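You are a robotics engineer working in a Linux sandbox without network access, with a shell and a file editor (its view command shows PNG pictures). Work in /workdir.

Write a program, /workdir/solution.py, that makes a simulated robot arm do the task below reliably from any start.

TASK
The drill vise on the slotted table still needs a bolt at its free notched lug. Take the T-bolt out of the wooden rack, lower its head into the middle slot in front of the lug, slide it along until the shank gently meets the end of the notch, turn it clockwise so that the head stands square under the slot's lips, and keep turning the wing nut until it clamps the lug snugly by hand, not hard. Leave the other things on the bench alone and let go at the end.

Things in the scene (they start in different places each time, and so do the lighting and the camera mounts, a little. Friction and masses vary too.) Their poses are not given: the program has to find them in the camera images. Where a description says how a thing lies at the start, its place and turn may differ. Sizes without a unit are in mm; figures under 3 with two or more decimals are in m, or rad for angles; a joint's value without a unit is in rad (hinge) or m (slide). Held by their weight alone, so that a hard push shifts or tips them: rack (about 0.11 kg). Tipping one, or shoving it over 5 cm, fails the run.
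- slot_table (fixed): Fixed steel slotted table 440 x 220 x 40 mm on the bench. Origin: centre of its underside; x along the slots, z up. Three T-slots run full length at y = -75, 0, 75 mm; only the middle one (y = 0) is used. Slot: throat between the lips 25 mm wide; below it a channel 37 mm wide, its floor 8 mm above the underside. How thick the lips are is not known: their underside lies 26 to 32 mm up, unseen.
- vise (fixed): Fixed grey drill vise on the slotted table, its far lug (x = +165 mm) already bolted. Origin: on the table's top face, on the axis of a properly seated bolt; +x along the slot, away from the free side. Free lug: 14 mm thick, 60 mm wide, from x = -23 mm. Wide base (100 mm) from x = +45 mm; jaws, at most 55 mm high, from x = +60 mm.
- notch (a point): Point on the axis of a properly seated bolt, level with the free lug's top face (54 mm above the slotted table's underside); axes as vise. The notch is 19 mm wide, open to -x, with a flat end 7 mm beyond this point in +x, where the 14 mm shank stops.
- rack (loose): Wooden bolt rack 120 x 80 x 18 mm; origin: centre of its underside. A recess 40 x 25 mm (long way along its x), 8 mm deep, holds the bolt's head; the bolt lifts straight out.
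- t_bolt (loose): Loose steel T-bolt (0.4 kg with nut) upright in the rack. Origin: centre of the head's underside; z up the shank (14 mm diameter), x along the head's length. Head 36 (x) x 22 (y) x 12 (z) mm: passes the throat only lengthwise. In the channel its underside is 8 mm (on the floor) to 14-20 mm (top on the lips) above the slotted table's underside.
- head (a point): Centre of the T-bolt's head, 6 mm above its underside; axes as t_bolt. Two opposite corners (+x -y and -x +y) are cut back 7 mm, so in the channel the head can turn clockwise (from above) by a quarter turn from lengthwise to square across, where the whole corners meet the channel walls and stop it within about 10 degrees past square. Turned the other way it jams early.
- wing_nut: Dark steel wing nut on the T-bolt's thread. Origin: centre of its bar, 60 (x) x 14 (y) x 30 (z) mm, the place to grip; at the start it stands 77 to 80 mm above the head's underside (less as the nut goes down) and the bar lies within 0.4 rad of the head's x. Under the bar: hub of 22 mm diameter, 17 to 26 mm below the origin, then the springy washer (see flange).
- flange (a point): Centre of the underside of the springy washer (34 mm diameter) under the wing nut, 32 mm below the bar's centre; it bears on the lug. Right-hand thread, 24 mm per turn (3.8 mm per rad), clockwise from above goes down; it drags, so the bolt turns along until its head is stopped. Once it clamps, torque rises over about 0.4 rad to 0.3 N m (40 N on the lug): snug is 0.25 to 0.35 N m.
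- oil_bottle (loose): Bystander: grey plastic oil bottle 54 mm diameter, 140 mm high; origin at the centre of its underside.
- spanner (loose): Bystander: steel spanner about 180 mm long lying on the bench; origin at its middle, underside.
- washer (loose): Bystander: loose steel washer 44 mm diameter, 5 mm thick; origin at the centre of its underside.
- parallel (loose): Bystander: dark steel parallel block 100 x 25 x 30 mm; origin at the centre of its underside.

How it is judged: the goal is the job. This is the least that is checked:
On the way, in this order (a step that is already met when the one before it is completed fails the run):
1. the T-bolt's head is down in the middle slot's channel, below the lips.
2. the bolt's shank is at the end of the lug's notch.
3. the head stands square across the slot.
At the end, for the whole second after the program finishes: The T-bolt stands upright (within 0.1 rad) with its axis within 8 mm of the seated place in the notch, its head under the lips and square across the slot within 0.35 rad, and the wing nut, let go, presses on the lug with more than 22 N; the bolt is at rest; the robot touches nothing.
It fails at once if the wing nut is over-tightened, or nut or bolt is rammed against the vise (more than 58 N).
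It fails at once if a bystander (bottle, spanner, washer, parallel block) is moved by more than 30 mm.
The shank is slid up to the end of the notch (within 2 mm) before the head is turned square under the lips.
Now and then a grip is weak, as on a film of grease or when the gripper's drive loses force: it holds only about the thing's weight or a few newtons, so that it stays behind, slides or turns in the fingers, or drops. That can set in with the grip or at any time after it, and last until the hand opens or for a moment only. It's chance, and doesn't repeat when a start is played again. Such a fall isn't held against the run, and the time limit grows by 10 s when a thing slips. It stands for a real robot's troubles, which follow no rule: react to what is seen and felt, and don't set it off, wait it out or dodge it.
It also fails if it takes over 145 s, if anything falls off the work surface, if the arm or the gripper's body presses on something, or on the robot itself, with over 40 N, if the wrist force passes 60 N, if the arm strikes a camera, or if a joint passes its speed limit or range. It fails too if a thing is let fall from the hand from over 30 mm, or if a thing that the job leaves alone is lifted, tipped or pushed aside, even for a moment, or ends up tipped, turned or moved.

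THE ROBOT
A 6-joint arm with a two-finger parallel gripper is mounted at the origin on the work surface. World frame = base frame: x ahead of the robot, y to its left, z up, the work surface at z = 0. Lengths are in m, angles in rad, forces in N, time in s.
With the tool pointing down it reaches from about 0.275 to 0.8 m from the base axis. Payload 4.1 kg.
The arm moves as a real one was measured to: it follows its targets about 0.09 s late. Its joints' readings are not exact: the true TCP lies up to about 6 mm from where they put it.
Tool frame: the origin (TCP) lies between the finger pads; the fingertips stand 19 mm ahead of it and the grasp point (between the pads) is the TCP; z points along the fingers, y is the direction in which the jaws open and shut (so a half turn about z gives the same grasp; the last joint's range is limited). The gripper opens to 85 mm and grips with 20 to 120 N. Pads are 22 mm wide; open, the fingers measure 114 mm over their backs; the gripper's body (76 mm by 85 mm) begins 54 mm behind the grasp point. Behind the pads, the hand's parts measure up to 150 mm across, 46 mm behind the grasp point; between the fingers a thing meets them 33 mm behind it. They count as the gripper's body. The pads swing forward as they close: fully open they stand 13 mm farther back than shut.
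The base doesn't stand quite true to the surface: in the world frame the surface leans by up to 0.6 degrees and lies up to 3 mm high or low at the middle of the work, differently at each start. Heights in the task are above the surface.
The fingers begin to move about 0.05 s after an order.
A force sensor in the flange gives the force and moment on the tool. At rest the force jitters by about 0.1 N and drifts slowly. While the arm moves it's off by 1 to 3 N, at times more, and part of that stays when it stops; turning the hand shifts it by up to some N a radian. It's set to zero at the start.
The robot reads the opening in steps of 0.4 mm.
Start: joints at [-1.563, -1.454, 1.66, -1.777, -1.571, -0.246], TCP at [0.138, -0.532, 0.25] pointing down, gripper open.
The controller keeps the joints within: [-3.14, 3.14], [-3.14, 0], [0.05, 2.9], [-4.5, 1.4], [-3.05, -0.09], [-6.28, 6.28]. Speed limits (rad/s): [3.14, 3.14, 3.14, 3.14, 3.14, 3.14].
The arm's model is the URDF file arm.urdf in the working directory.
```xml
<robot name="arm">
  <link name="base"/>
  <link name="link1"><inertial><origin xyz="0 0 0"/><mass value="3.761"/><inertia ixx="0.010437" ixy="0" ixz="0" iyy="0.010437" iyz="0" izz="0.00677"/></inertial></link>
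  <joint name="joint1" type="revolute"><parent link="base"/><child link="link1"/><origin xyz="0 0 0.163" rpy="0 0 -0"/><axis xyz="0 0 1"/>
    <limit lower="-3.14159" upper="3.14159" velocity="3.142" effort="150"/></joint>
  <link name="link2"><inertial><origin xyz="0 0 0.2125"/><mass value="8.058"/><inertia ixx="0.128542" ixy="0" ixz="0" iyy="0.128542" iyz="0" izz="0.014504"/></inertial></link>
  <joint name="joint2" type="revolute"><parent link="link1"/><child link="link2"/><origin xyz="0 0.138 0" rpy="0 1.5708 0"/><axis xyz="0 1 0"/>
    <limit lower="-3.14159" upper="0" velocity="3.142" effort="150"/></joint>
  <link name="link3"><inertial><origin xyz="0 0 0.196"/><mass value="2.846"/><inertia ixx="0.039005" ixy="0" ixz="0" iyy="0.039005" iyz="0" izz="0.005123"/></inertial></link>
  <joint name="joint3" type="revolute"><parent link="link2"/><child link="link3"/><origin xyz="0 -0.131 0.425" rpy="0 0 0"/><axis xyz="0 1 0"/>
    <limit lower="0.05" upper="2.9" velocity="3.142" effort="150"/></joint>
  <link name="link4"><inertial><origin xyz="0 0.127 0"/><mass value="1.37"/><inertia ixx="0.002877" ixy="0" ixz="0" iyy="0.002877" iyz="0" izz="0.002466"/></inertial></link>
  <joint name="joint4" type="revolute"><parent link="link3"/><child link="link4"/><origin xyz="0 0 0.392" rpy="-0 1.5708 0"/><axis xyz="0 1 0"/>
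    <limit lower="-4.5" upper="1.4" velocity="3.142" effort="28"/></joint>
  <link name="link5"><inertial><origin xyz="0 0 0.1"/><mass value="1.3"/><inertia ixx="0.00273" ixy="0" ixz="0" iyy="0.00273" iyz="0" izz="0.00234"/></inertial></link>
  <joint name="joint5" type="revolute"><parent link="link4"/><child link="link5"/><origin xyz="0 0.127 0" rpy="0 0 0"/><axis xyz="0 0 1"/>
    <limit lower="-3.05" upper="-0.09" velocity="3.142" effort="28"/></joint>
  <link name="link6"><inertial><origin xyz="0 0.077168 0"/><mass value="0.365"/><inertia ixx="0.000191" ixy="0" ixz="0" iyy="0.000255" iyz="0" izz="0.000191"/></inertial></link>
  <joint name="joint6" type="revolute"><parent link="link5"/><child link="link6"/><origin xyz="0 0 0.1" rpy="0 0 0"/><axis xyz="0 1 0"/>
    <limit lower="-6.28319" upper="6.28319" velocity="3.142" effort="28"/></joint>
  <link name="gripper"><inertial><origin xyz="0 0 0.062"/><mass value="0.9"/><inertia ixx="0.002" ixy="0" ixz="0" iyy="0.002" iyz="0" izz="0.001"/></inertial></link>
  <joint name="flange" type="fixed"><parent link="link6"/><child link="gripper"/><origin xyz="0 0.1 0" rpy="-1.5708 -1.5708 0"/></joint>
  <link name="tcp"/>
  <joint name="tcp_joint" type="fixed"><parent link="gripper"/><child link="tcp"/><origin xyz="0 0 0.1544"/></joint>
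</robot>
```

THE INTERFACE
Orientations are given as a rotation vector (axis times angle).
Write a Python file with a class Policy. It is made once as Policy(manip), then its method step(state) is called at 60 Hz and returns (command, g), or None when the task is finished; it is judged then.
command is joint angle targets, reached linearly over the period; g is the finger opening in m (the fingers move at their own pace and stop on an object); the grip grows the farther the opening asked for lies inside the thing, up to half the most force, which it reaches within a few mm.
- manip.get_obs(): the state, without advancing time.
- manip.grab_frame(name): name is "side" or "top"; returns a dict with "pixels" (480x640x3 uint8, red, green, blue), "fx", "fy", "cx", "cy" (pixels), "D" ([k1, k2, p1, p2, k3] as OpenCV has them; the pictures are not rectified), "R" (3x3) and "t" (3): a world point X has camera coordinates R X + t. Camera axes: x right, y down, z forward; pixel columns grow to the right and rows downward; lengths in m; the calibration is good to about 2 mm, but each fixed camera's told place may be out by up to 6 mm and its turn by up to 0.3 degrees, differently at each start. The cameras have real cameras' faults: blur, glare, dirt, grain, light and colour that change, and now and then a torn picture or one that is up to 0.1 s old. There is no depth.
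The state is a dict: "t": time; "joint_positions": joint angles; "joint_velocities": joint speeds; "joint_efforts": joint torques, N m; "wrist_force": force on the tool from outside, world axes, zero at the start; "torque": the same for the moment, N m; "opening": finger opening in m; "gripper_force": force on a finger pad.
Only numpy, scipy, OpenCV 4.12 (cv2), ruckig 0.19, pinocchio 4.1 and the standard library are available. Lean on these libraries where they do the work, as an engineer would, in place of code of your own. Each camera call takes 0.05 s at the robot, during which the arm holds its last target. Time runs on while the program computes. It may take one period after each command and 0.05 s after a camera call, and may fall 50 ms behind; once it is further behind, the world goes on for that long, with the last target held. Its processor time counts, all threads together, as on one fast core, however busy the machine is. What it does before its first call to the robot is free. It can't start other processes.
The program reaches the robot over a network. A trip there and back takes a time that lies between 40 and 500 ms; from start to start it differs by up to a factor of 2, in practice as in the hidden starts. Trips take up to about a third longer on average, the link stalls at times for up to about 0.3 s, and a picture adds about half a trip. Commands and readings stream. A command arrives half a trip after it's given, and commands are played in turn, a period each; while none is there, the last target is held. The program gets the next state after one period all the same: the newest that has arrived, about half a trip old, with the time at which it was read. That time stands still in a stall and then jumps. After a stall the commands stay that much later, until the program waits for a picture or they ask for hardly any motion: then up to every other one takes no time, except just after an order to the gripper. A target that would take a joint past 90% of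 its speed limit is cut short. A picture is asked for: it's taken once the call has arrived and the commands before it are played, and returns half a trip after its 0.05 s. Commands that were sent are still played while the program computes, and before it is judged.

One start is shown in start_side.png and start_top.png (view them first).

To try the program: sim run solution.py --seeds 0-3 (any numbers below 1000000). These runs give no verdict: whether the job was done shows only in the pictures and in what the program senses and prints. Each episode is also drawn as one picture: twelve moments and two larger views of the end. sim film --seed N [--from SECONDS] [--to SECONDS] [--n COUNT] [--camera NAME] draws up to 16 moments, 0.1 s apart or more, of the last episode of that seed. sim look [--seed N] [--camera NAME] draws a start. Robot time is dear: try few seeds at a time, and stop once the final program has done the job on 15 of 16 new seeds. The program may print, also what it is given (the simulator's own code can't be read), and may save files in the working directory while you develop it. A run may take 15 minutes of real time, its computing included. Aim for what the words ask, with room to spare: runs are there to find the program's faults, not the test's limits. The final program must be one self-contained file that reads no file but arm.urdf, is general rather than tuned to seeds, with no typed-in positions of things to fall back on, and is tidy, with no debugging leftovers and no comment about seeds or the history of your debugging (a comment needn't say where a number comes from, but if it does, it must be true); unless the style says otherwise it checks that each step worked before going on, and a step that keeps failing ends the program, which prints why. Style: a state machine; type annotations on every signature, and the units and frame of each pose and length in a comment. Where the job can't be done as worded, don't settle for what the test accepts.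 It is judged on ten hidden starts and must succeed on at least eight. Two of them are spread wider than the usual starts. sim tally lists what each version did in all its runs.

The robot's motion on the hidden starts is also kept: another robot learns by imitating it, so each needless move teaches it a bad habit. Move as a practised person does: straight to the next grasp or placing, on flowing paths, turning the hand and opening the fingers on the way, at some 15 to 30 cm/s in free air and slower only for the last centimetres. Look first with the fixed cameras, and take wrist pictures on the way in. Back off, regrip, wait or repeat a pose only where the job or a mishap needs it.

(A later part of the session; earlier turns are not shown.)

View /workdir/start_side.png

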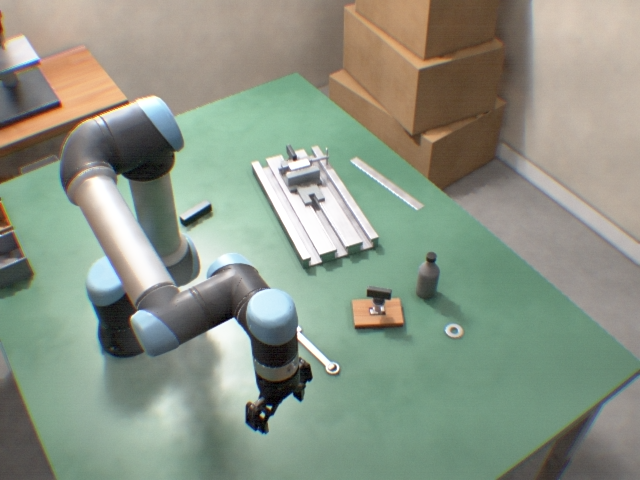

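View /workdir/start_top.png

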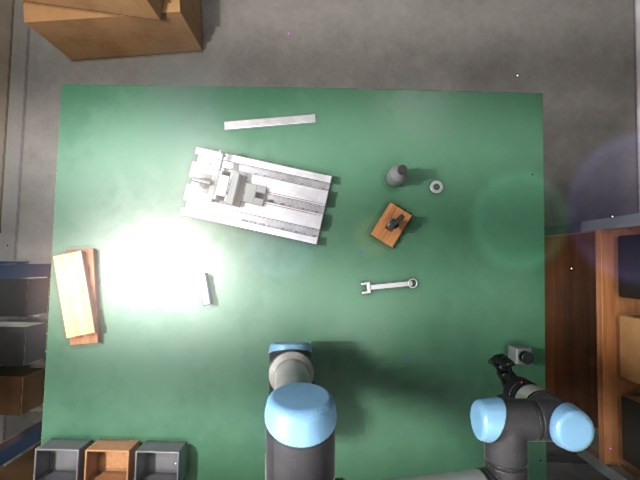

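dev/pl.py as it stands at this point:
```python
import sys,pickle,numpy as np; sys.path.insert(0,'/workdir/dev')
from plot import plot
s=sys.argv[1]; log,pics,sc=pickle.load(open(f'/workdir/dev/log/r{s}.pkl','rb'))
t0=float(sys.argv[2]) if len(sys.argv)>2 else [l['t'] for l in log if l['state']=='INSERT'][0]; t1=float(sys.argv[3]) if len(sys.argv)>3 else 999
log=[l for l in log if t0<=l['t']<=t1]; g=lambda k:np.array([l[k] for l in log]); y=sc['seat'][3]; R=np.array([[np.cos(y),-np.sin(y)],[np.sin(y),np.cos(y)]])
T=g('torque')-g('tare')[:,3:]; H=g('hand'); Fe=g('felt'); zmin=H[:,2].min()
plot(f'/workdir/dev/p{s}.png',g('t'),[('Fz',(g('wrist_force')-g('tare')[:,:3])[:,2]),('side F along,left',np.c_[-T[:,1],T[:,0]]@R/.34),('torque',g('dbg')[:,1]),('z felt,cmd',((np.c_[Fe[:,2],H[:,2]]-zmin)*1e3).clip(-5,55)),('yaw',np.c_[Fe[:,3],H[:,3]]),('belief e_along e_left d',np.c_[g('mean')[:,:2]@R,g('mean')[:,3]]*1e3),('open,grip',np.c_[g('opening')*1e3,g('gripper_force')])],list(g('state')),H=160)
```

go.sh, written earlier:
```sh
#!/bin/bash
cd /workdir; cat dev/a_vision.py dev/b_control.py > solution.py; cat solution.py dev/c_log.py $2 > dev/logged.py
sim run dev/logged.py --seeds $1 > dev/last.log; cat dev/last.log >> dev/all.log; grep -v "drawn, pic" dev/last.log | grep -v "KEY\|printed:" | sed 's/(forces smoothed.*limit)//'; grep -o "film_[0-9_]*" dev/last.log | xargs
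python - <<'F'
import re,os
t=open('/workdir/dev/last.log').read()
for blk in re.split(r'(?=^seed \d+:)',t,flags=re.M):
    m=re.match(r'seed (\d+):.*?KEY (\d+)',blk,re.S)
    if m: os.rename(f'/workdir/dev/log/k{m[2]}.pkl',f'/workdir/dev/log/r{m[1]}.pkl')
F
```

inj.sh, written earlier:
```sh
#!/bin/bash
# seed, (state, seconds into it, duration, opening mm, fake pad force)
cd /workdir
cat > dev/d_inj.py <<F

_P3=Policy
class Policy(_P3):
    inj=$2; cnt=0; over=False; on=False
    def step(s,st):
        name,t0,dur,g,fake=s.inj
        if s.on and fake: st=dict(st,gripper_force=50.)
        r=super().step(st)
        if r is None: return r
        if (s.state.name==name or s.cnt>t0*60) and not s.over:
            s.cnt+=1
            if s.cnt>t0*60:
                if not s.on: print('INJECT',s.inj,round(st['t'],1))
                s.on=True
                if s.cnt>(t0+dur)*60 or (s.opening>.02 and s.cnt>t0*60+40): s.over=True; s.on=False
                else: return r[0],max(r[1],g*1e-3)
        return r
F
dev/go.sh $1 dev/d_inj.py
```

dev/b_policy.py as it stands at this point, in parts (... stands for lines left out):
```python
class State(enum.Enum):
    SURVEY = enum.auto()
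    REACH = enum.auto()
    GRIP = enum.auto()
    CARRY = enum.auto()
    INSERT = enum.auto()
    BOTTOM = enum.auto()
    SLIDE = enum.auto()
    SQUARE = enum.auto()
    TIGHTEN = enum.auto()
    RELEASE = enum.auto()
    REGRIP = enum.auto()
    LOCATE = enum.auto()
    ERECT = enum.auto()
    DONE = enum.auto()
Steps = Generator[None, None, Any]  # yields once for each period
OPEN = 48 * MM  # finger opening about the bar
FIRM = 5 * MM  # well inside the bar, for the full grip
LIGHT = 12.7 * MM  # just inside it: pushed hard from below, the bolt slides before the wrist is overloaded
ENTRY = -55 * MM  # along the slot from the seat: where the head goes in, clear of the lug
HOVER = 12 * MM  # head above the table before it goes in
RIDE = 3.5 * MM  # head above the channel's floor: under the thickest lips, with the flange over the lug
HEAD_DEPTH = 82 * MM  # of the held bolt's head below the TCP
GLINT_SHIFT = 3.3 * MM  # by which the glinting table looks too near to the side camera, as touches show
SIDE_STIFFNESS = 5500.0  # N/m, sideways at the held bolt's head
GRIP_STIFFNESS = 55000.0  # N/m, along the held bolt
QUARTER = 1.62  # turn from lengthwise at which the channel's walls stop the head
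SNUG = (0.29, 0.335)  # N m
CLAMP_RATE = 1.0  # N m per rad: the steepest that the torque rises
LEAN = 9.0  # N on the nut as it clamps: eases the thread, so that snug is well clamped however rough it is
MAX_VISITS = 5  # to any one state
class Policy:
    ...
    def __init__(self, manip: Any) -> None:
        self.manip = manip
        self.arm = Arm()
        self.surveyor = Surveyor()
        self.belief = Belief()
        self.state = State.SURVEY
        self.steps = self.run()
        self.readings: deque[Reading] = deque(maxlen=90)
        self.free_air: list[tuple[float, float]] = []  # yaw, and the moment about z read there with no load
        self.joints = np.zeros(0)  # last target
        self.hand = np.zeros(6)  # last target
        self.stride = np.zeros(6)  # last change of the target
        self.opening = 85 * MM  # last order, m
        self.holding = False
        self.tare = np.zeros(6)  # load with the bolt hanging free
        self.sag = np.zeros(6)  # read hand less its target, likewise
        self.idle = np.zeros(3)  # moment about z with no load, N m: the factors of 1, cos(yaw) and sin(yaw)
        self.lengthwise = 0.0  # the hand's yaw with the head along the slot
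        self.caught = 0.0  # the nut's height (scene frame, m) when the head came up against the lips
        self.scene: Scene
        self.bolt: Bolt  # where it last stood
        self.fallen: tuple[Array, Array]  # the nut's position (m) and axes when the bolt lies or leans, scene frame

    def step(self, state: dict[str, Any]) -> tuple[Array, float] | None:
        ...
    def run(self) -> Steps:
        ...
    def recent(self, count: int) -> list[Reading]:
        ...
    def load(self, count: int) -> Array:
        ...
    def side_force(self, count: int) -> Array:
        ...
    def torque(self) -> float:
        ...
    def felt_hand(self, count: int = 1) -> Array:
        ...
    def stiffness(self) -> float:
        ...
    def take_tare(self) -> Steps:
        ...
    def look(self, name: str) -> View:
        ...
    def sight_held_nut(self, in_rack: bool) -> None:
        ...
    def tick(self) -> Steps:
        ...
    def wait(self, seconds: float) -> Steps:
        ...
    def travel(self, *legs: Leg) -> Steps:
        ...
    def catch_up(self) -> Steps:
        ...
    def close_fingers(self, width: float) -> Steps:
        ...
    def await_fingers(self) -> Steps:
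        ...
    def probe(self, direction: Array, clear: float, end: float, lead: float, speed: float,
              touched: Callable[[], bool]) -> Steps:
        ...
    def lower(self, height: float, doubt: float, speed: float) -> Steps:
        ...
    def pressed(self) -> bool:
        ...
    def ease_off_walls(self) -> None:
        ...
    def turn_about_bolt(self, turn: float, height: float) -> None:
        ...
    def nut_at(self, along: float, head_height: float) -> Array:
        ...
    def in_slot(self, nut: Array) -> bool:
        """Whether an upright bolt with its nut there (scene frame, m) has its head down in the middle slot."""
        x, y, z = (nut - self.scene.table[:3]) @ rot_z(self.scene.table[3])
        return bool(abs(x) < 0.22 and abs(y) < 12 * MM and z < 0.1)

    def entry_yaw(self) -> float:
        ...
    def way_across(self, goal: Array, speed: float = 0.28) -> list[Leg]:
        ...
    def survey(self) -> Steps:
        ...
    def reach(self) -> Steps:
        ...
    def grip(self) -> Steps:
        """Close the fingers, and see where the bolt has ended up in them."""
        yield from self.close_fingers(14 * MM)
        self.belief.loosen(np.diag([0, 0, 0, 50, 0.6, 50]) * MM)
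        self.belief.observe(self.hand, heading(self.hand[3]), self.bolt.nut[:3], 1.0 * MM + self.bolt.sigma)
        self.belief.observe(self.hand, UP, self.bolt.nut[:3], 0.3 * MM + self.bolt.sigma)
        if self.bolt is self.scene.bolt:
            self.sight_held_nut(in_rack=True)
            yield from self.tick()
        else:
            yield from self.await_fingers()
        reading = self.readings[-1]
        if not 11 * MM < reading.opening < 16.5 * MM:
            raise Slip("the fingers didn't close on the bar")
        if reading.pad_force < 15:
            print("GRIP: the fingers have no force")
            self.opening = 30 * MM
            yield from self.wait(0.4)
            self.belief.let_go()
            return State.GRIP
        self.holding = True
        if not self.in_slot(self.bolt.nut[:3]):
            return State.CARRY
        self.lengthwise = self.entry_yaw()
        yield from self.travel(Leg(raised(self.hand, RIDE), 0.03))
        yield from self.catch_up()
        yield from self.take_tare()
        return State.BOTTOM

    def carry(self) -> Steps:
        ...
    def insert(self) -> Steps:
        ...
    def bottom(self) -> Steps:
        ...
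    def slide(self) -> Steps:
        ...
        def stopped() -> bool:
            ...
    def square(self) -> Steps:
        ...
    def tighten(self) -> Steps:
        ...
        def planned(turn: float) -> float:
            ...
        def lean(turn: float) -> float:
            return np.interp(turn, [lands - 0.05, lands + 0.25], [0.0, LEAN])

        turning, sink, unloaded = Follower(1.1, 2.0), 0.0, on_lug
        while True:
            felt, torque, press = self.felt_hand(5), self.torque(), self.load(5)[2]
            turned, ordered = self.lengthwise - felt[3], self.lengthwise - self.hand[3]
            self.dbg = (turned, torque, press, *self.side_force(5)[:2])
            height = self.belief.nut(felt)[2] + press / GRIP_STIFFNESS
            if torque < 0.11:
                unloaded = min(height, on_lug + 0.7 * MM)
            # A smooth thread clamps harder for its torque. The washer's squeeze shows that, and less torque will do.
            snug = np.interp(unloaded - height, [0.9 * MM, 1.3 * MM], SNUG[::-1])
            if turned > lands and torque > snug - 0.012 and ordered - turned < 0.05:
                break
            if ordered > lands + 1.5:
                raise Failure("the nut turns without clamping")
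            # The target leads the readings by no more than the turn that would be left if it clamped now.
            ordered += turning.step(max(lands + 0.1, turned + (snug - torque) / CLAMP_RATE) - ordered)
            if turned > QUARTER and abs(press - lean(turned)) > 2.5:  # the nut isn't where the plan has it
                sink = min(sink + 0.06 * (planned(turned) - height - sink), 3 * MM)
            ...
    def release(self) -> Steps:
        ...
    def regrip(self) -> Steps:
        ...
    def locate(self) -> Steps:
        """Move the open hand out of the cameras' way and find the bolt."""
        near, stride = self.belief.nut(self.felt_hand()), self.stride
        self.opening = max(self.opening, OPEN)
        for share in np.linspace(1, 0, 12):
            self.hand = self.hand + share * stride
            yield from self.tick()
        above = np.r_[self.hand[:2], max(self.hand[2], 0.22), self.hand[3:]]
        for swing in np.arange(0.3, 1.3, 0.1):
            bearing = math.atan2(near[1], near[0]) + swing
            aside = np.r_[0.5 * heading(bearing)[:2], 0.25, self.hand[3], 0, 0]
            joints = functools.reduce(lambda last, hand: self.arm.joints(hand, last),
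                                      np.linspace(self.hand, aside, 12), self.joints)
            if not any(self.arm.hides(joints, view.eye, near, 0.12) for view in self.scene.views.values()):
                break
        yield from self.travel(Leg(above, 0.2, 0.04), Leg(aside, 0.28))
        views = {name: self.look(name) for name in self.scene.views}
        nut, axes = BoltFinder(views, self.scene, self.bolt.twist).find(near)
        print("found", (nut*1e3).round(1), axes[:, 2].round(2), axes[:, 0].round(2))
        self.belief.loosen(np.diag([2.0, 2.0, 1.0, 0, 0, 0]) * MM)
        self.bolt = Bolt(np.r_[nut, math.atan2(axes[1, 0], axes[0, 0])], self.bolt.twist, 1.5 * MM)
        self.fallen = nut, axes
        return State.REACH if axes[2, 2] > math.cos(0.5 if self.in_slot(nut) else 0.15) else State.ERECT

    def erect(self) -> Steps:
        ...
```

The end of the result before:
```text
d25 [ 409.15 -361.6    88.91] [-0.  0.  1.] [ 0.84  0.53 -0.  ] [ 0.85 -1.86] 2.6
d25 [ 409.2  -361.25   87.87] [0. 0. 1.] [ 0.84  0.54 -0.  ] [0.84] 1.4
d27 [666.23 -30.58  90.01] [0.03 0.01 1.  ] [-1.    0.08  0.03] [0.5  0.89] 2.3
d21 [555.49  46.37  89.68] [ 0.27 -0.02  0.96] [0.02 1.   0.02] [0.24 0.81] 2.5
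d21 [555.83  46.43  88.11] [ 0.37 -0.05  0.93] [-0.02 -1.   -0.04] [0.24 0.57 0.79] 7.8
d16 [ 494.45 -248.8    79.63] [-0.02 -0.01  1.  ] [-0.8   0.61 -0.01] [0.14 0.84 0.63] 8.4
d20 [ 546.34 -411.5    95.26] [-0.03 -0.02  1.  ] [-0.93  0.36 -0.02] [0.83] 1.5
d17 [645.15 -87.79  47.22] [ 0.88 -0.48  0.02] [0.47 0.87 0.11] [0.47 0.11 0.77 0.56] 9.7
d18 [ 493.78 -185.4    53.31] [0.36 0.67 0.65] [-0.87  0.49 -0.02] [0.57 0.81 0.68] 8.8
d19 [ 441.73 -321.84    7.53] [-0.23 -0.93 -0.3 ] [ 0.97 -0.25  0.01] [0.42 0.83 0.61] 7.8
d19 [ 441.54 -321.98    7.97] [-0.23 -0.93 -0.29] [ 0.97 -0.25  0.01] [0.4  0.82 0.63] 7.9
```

```bash
cd /workdir && dev/inj.sh 26 "('INSERT',0.1,90,14.35,1)"; dev/inj.sh 28 "('CARRY',0.6,90,14.2,1)"; dev/inj.sh 29 "('SLIDE',0.3,90,14.3,1)"; dev/inj.sh 30 "('CARRY',1.4,.25,22,0)"
```

```text
seed 26: ran (42.17 s, 1.62 s of it while the program computed)
  peaks : {'wrist_N': 28.2, 'joint_speed': 0.35}
    INJECT ('INSERT', 0.1, 90, 14.35, 1) 10.2
    lip [ 0.    0.   31.58 16.52  6.73]
    lip [-2.   -0.03 11.52 12.07  0.51]
    INSERT: the bolt has left the fingers
    found [585.7 139.4  85.3] [-0.04 -0.01  1.  ] [0.39 0.92 0.03]
    floor z, left [-0.5 -2.1]
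    end [ 3.5  5.9  1.3 -0.6]
    lips 26.2 1.35
    snug [ 3.707  0.526  0.325 10.664  0.     0.724] [  7.1   2.    8.8   1.1   0.5 -10.5]
    REACH@0.0 GRIP@4.3 CARRY@6.0 INSERT@10.1 LOCATE@15.1 REACH@17.1 GRIP@21.4 BOTTOM@23.7 SLIDE@25.1 SQUARE@32.0 TIGHTEN@34.0 RELEASE@38.7 DONE@40.4
1 run
film_57_26
seed 28: ran (71.92 s, 5.51 s of it while the program computed)
  peaks : {'wrist_N': 24.74, 'joint_speed': 0.54}
    INJECT ('CARRY', 0.6, 90, 14.2, 1) 7.1
    CARRY: the bolt has left the fingers
    found [ 484.  -277.6   13.6] [ 0.02 -0.96 -0.28] [1.   0.02 0.01]
    lip [ 0.    0.   10.21 -6.07  0.68]
    floor z, left [-0.   1.2]
    end [0.2 4.7 0.1 0.7]
    lips 26.0 1.33
    snug [ 3.87   0.516  0.307 10.15  -0.758  1.051] [  3.6  -4.5   0.9  -2.4  -0.5 -11.6]
    REACH@0.0 GRIP@4.7 CARRY@6.5 LOCATE@7.8 ERECT@9.5 REACH@41.1 GRIP@42.9 CARRY@44.1 INSERT@46.8 BOTTOM@51.5 SLIDE@54.1 SQUARE@59.4 TIGHTEN@61.9 RELEASE@68.3 DONE@70.1
1 run
film_58_28
seed 29: stopped at 36.94 s: the force at the wrist passed 60 N (36.94 s, 5.08 s of it while the program computed)
  peaks : {'wrist_N': 61.79, 'joint_speed': 0.21}
    floor z, left [-4.5 -0.1]
    INJECT ('SLIDE', 0.3, 90, 14.3, 1) 22.3
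    SLIDE: the fingers have lost their force
    found [436.2  51.7  97.4] [ 0.16 -0.13  0.98] [0.44 0.9  0.04]
1 run
film_59_29
seed 30: ran (66.04 s, 4.69 s of it while the program computed)
  peaks : {'wrist_N': 18.92, 'joint_speed': 0.69}
    INJECT ('CARRY', 1.4, 0.25, 22, 0) 7.2
    CARRY: the bolt has left the fingers
    found [409.8   1.5  20.3] [-0.99  0.1   0.12] [-0.1  -0.99 -0.04]
    floor z, left [ 0.5 -0.9]
    end [ 6.8  4.   0.  -2.8]
    lips 28.3 1.4
    snug [ 4.246  0.594  0.323 10.544  0.     0.739] [  8.2   4.    0.6  -3.6  -0.4 -11.4]
    REACH@0.0 GRIP@4.1 CARRY@5.8 LOCATE@7.7 ERECT@9.6 REACH@34.8 GRIP@36.6 CARRY@37.8 INSERT@40.4 BOTTOM@44.2 SLIDE@47.1 SQUARE@54.2 TIGHTEN@57.2 RELEASE@62.7 DONE@64.3
1 run
film_60_30
```

```bash
cd /workdir && python - <<'E'
s=open('dev/b_policy.py').read()
s=s.replace('''        self.bolt = Bolt(np.r_[nut, math.atan2(axes[1, 0], axes[0, 0])], self.bolt.twist, 1.5 * MM)
''','''        if self.in_slot(nut) and axes[2, 2] > math.cos(0.5):  # it stands on the channel's floor
            nut[2], axes = CHANNEL_FLOOR + nut_height(self.bolt.twist), rot_z(math.atan2(axes[1, 0], axes[0, 0]))
        self.bolt = Bolt(np.r_[nut, math.atan2(axes[1, 0], axes[0, 0])], self.bolt.twist, 2.5 * MM)
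''')
s=s.replace("return State.REACH if axes[2, 2] > math.cos(0.5 if self.in_slot(nut) else 0.15) else State.ERECT","return State.REACH if axes[2, 2] > math.cos(0.15) else State.ERECT")
s=s.replace("abs(y) < 12 * MM and z < 0.1)","abs(y) < 12 * MM and z < 0.103)")
s=s.replace('''        self.lengthwise = self.entry_yaw()
        yield from self.travel(Leg(raised''','''        self.lengthwise, self.opening = self.entry_yaw(), LIGHT
        yield from self.travel(Leg(raised''')
open('dev/b_policy.py','w').write(s)
E
dev/inj.sh 29 "('SLIDE',0.3,90,14.3,1)"; dev/inj.sh 31 "('TIGHTEN',0.2,90,14.2,1)"; dev/inj.sh 32 "('TIGHTEN',3.2,90,14.4,0)"
```

```text
seed 29: ran (59.93 s, 4.99 s of it while the program computed)
  peaks : {'wrist_N': 19.44, 'joint_speed': 0.35}
    floor z, left [-4.3 -0.1]
    INJECT ('SLIDE', 0.3, 90, 14.3, 1) 22.2
    end [-16.2   4.4  -0.6  -0.7]
    SLIDE: the bolt stopped short of the notch's end
    found [440.2  74.8  84.8] [0.04 0.   1.  ] [ 0.38  0.92 -0.02]
    floor z, left [-0.1  4. ]
    end [ 1.   7.8 -1.   0.6]
    lips 29.8 1.4
    snug [ 4.421  0.57   0.305  9.358 -0.465  1.075] [  4.1  -0.6  -4.1   4.6  -0.2 -10.9]
    REACH@0.0 GRIP@4.0 CARRY@5.7 INSERT@9.5 BOTTOM@15.1 SLIDE@22.0 LOCATE@24.0 REACH@26.3 GRIP@34.0 BOTTOM@36.6 SLIDE@38.8 SQUARE@44.7 TIGHTEN@50.5 RELEASE@56.5 DONE@58.2
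1 run
film_61_29
seed 31: ran (31.54 s, 0.73 s of it while the program computed)
  peaks : {'wrist_N': 26.24, 'joint_speed': 0.35}
    floor z, left [2.4 0.8]
    end [1.4 3.7 0.  1.4]
    lips 28.2 1.4
    INJECT ('TIGHTEN', 0.2, 90, 14.2, 1) 21.9
    snug [ 4.131  0.312  0.323 11.579 -7.183 -5.988] [ -0.3  -1.3   2.5  -1.1  -0.2 -11. ]
    REACH@0.0 GRIP@4.5 CARRY@6.0 INSERT@8.9 BOTTOM@12.1 SLIDE@14.3 SQUARE@18.8 TIGHTEN@21.7 RELEASE@28.2 DONE@29.8
1 run
film_62_31
seed 32: ran (33.05 s, 0.63 s of it while the program computed)
  peaks : {'wrist_N': 21.35, 'joint_speed': 0.35}
    floor z, left [ 1.9 -0.1]
    end [ 0.1  4.   0.1 -1.3]
    lips 26.6 1.39
    INJECT ('TIGHTEN', 3.2, 90, 14.4, 0) 25.6
    TIGHTEN: the fingers have lost their force
    snug [3.882 0.517 0.503 5.636 0.206 0.861] [  1.2 -11.7   1.4  -1.4  -0.8 -11. ]
    REACH@0.0 GRIP@4.1 CARRY@5.7 INSERT@9.6 BOTTOM@12.9 SLIDE@15.2 SQUARE@19.7 TIGHTEN@22.4 REGRIP@26.2 TIGHTEN@28.2 RELEASE@29.7 DONE@31.3
1 run
film_63_32
```

```bash
cd /workdir && python dev/pl.py 32 24 31
```

View /workdir/dev/p32.png

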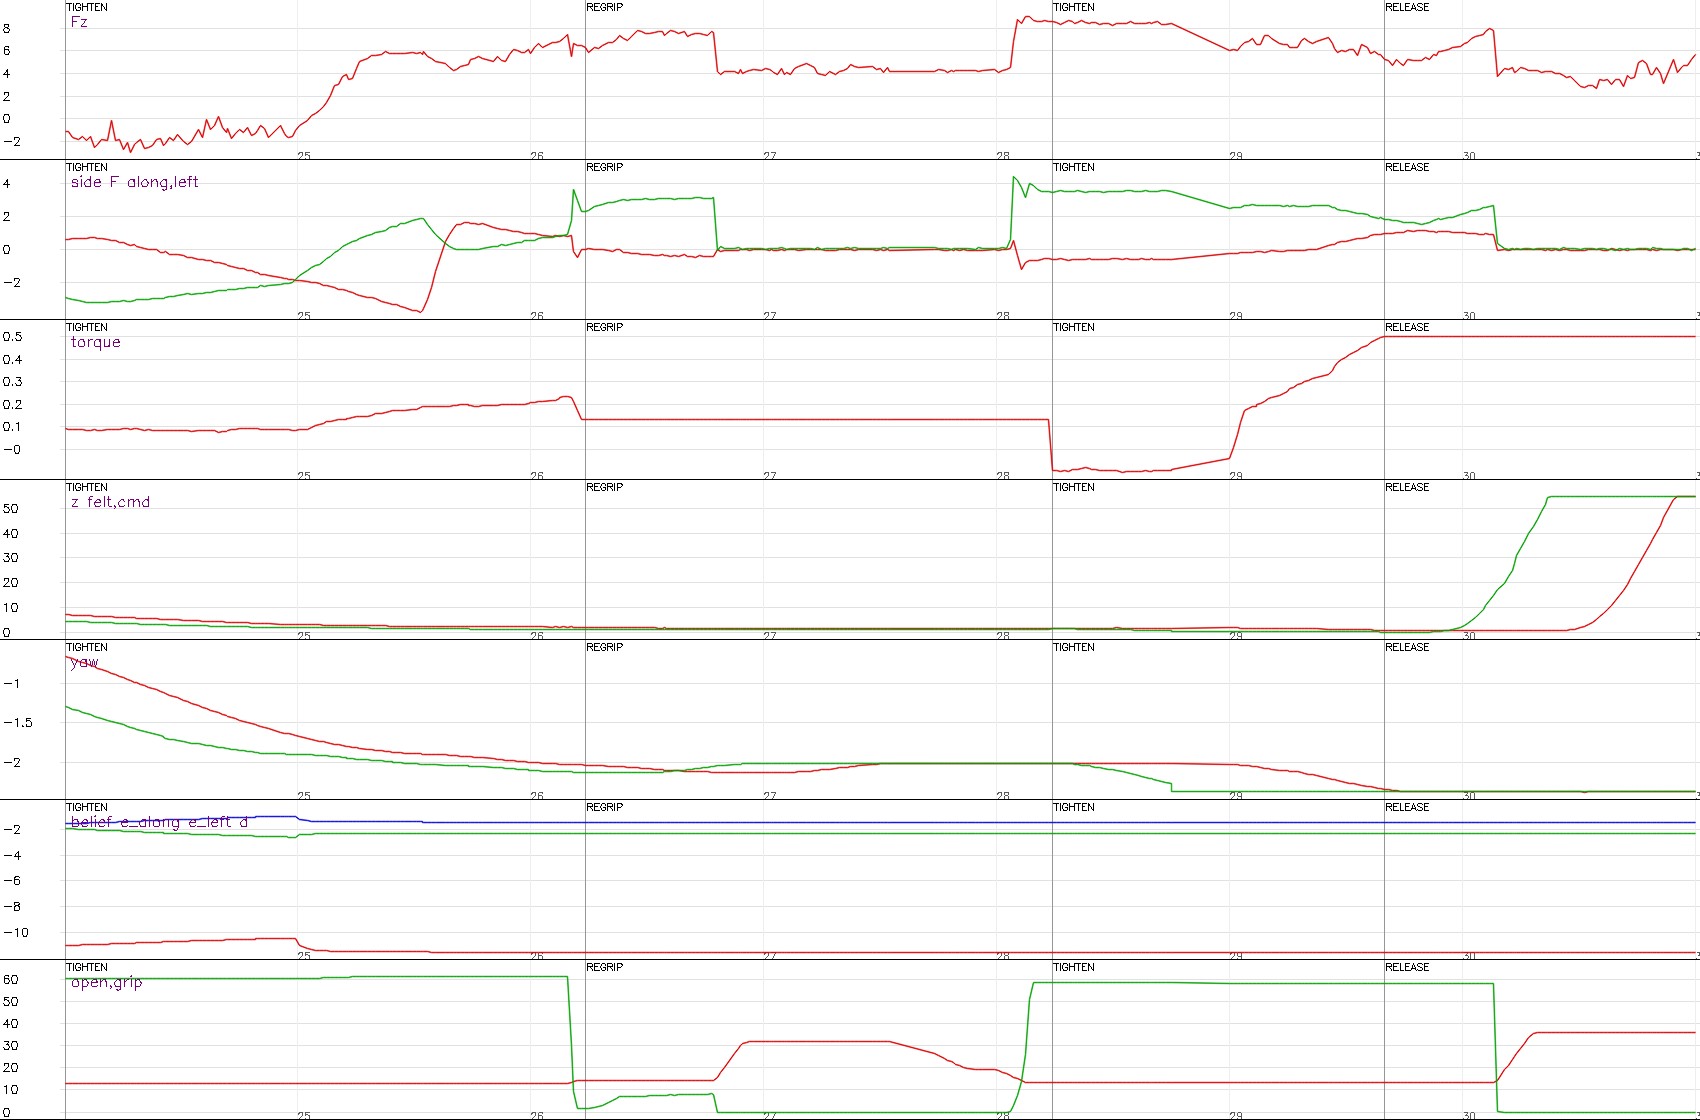

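```bash
cd /workdir && python - <<'E'
s=open('dev/b_policy.py').read()
s=s.replace('''            ordered += turning.step(max(lands + 0.1, turned + (snug - torque) / CLAMP_RATE) - ordered)
''','''            # After a slip the torque starts afresh, but the nut is as tight as it was.
            self.tightest = max(self.tightest, torque if turned > lands else 0.0)
            lead = min(snug - torque, max(snug - self.tightest, 0.06)) / CLAMP_RATE
            ordered += turning.step(max(lands + 0.1, turned + lead) - ordered)
''')
s=s.replace("sink = min(sink + 0.06 * (planned(turned) - height - sink), 3 * MM)","sink = np.clip(sink + 0.06 * (planned(turned) - height - sink), -5 * MM, 3 * MM)")
s=s.replace('''        self.scene: Scene
''','''        self.tightest = 0.0  # the most torque on the clamping nut so far, N m
        self.scene: Scene
''')
open('dev/b_policy.py','w').write(s)
E
dev/inj.sh 32 "('TIGHTEN',3.2,90,14.4,0)"; python dev/pl.py 32 4 33
```

View /workdir/dev/p32.png

```text
seed 32: ran (33.28 s, 0.79 s of it while the program computed)
  peaks : {'wrist_N': 21.36, 'joint_speed': 0.35}
    floor z, left [ 1.9 -0.1]
    end [-0.2  4.   0.  -1.5]
    lips 26.6 1.38
    INJECT ('TIGHTEN', 3.2, 90, 14.4, 0) 25.5
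    TIGHTEN: the fingers have lost their force
    snug [3.691 0.332 0.324 7.219 0.43  0.279] [  1.  -11.7   1.4  -1.7  -0.7 -11. ]
    REACH@0.0 GRIP@4.2 CARRY@5.8 INSERT@9.7 BOTTOM@13.1 SLIDE@15.3 SQUARE@19.6 TIGHTEN@22.3 REGRIP@26.1 TIGHTEN@28.1 RELEASE@29.9 DONE@31.6
1 run
film_64_32
```

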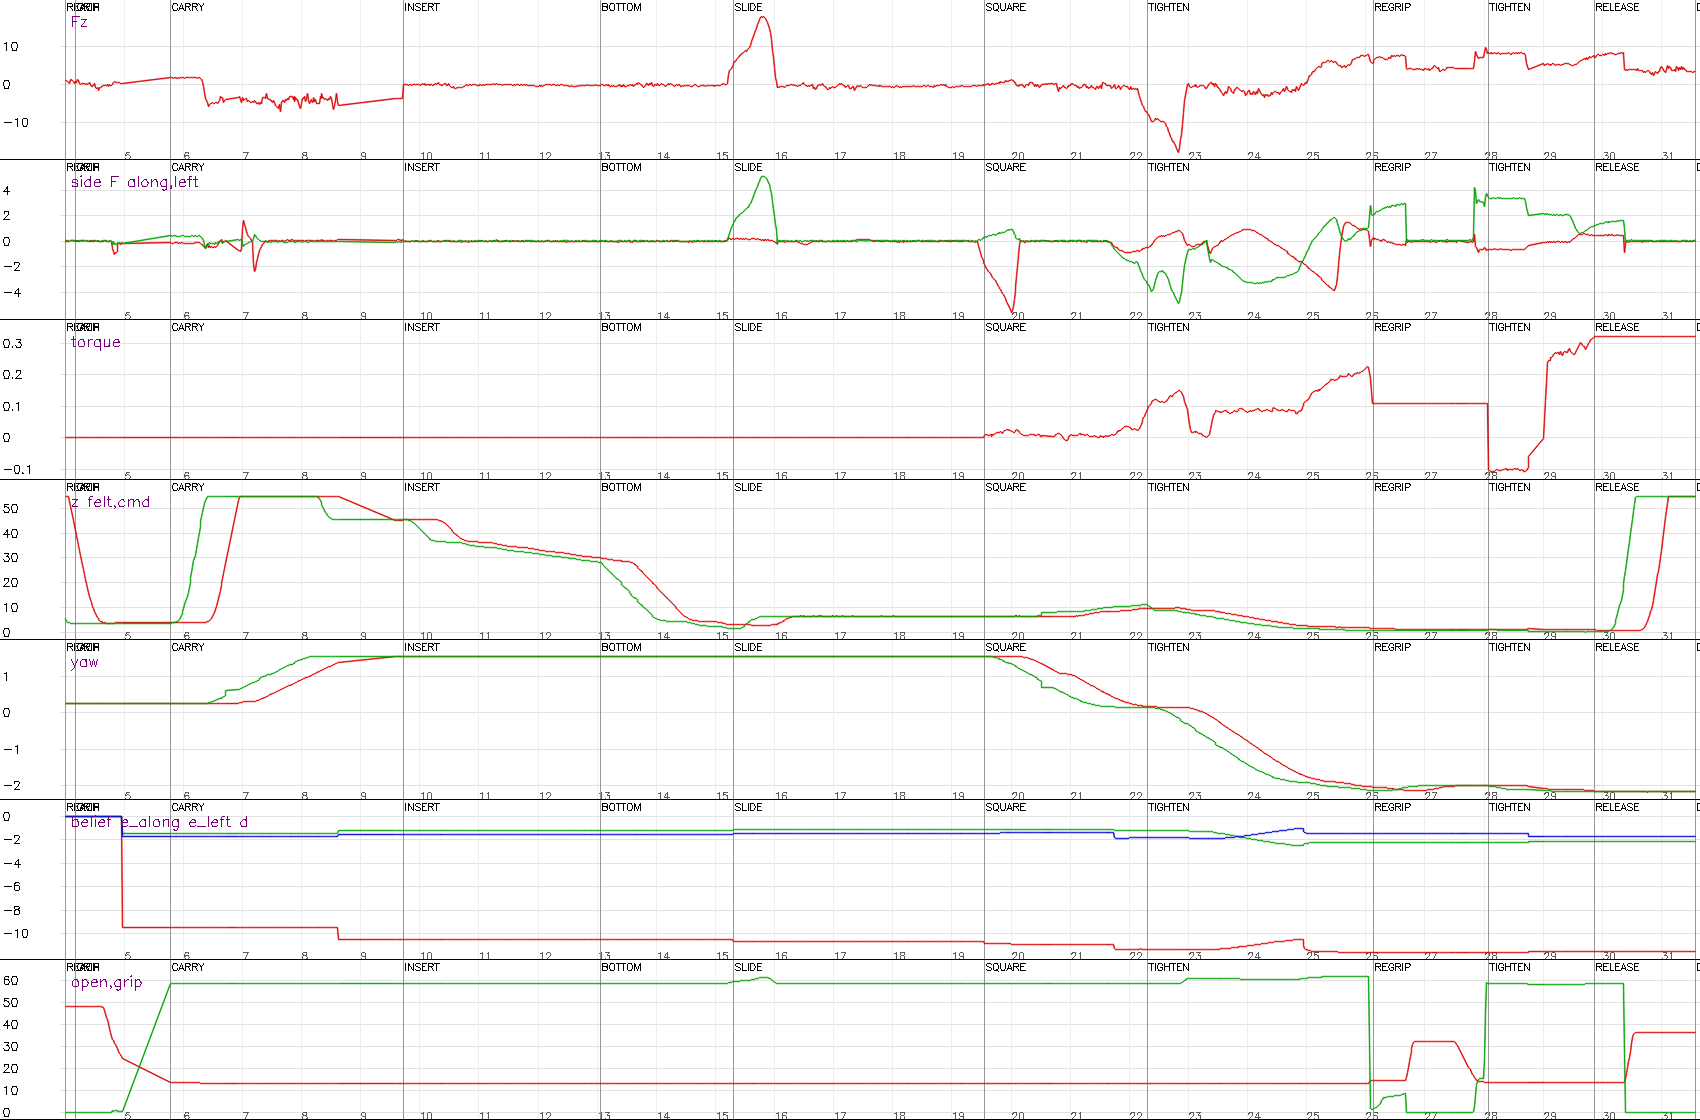

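```bash
cd /workdir && python - <<'E'
import pickle,numpy as np
for s in (21,27,28,29,30,31,32):
    log,_,_=pickle.load(open(f'dev/log/r{s}.pkl','rb'))
    L=[l for l in log if l['state']=='INSERT'][-20:]; M=[l for l in log if l['state']=='SQUARE'][:20]
    print(s,L[0]['g'],np.mean([l['gripper_force'] for l in L]),L[0]['opening'],np.mean([l['gripper_force'] for l in M]) if M else 0)
E
cat > dev/d_grip.py <<'E'

_P3=Policy
class Policy(_P3):
    def insert(s):
        out=[]
        for g in (12.7,12.9,13.0,13.1,13.2,13.3,13.4,13.6,13.8,13.2):
            s.opening=g*1e-3
            yield from s.wait(1.0)
            out.append((g,round(s.readings[-1].pad_force,1),round(s.readings[-1].opening*1e3,2)))
        print(out)
        return State.DONE
E
dev/go.sh 33-34 dev/d_grip.py
```

```text
21 0.0127 58.43059676885605 0.013248 0
27 0.0127 58.44113078713417 0.01288 58.4309241771698
28 0.0127 58.14963443966917 0.013248 58.78694560579606
29 0.0127 62.33887523091471 0.013248 58.51084363460541
30 0.0127 58.41766780614853 0.01288 58.47639700770378
31 0.0127 58.4093062877655 0.01288 58.43520471453667
32 0.0127 58.49677035212517 0.01288 58.50732904672623
seed 33: ran (20.51 s, 0.83 s of it while the program computed)
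  peaks : {'wrist_N': 5.71, 'joint_speed': 0.27}
    [(12.7, 58.4, 12.88), (12.9, 50.9, 13.25), (13.0, 46.3, 13.25), (13.1, 41.6, 13.25), (13.2, 37.0, 13.25), (13.3, 32.4, 13.25), (13.4, 27.8, 13.62), (13.6, 18.3, 13.62), (13.8, 8.9, 13.98), (13.2, 20.5, 13.62)]
    REACH@0.0 GRIP@4.3 CARRY@5.7 INSERT@8.9 DONE@18.9
seed 34: ran (20.71 s, 0.74 s of it while the program computed)
  peaks : {'wrist_N': 5.07, 'joint_speed': 0.18}
    [(12.7, 55.1, 12.88), (12.9, 46.7, 13.25), (13.0, 42.5, 13.25), (13.1, 38.3, 13.25), (13.2, 34.1, 13.25), (13.3, 29.8, 13.25), (13.4, 25.4, 13.62), (13.6, 16.8, 13.62), (13.8, 8.1, 13.98), (13.2, 19.5, 13.62)]
    REACH@0.0 GRIP@4.1 CARRY@5.7 INSERT@9.0 DONE@19.0
2 run
film_66_33 film_66_34
```

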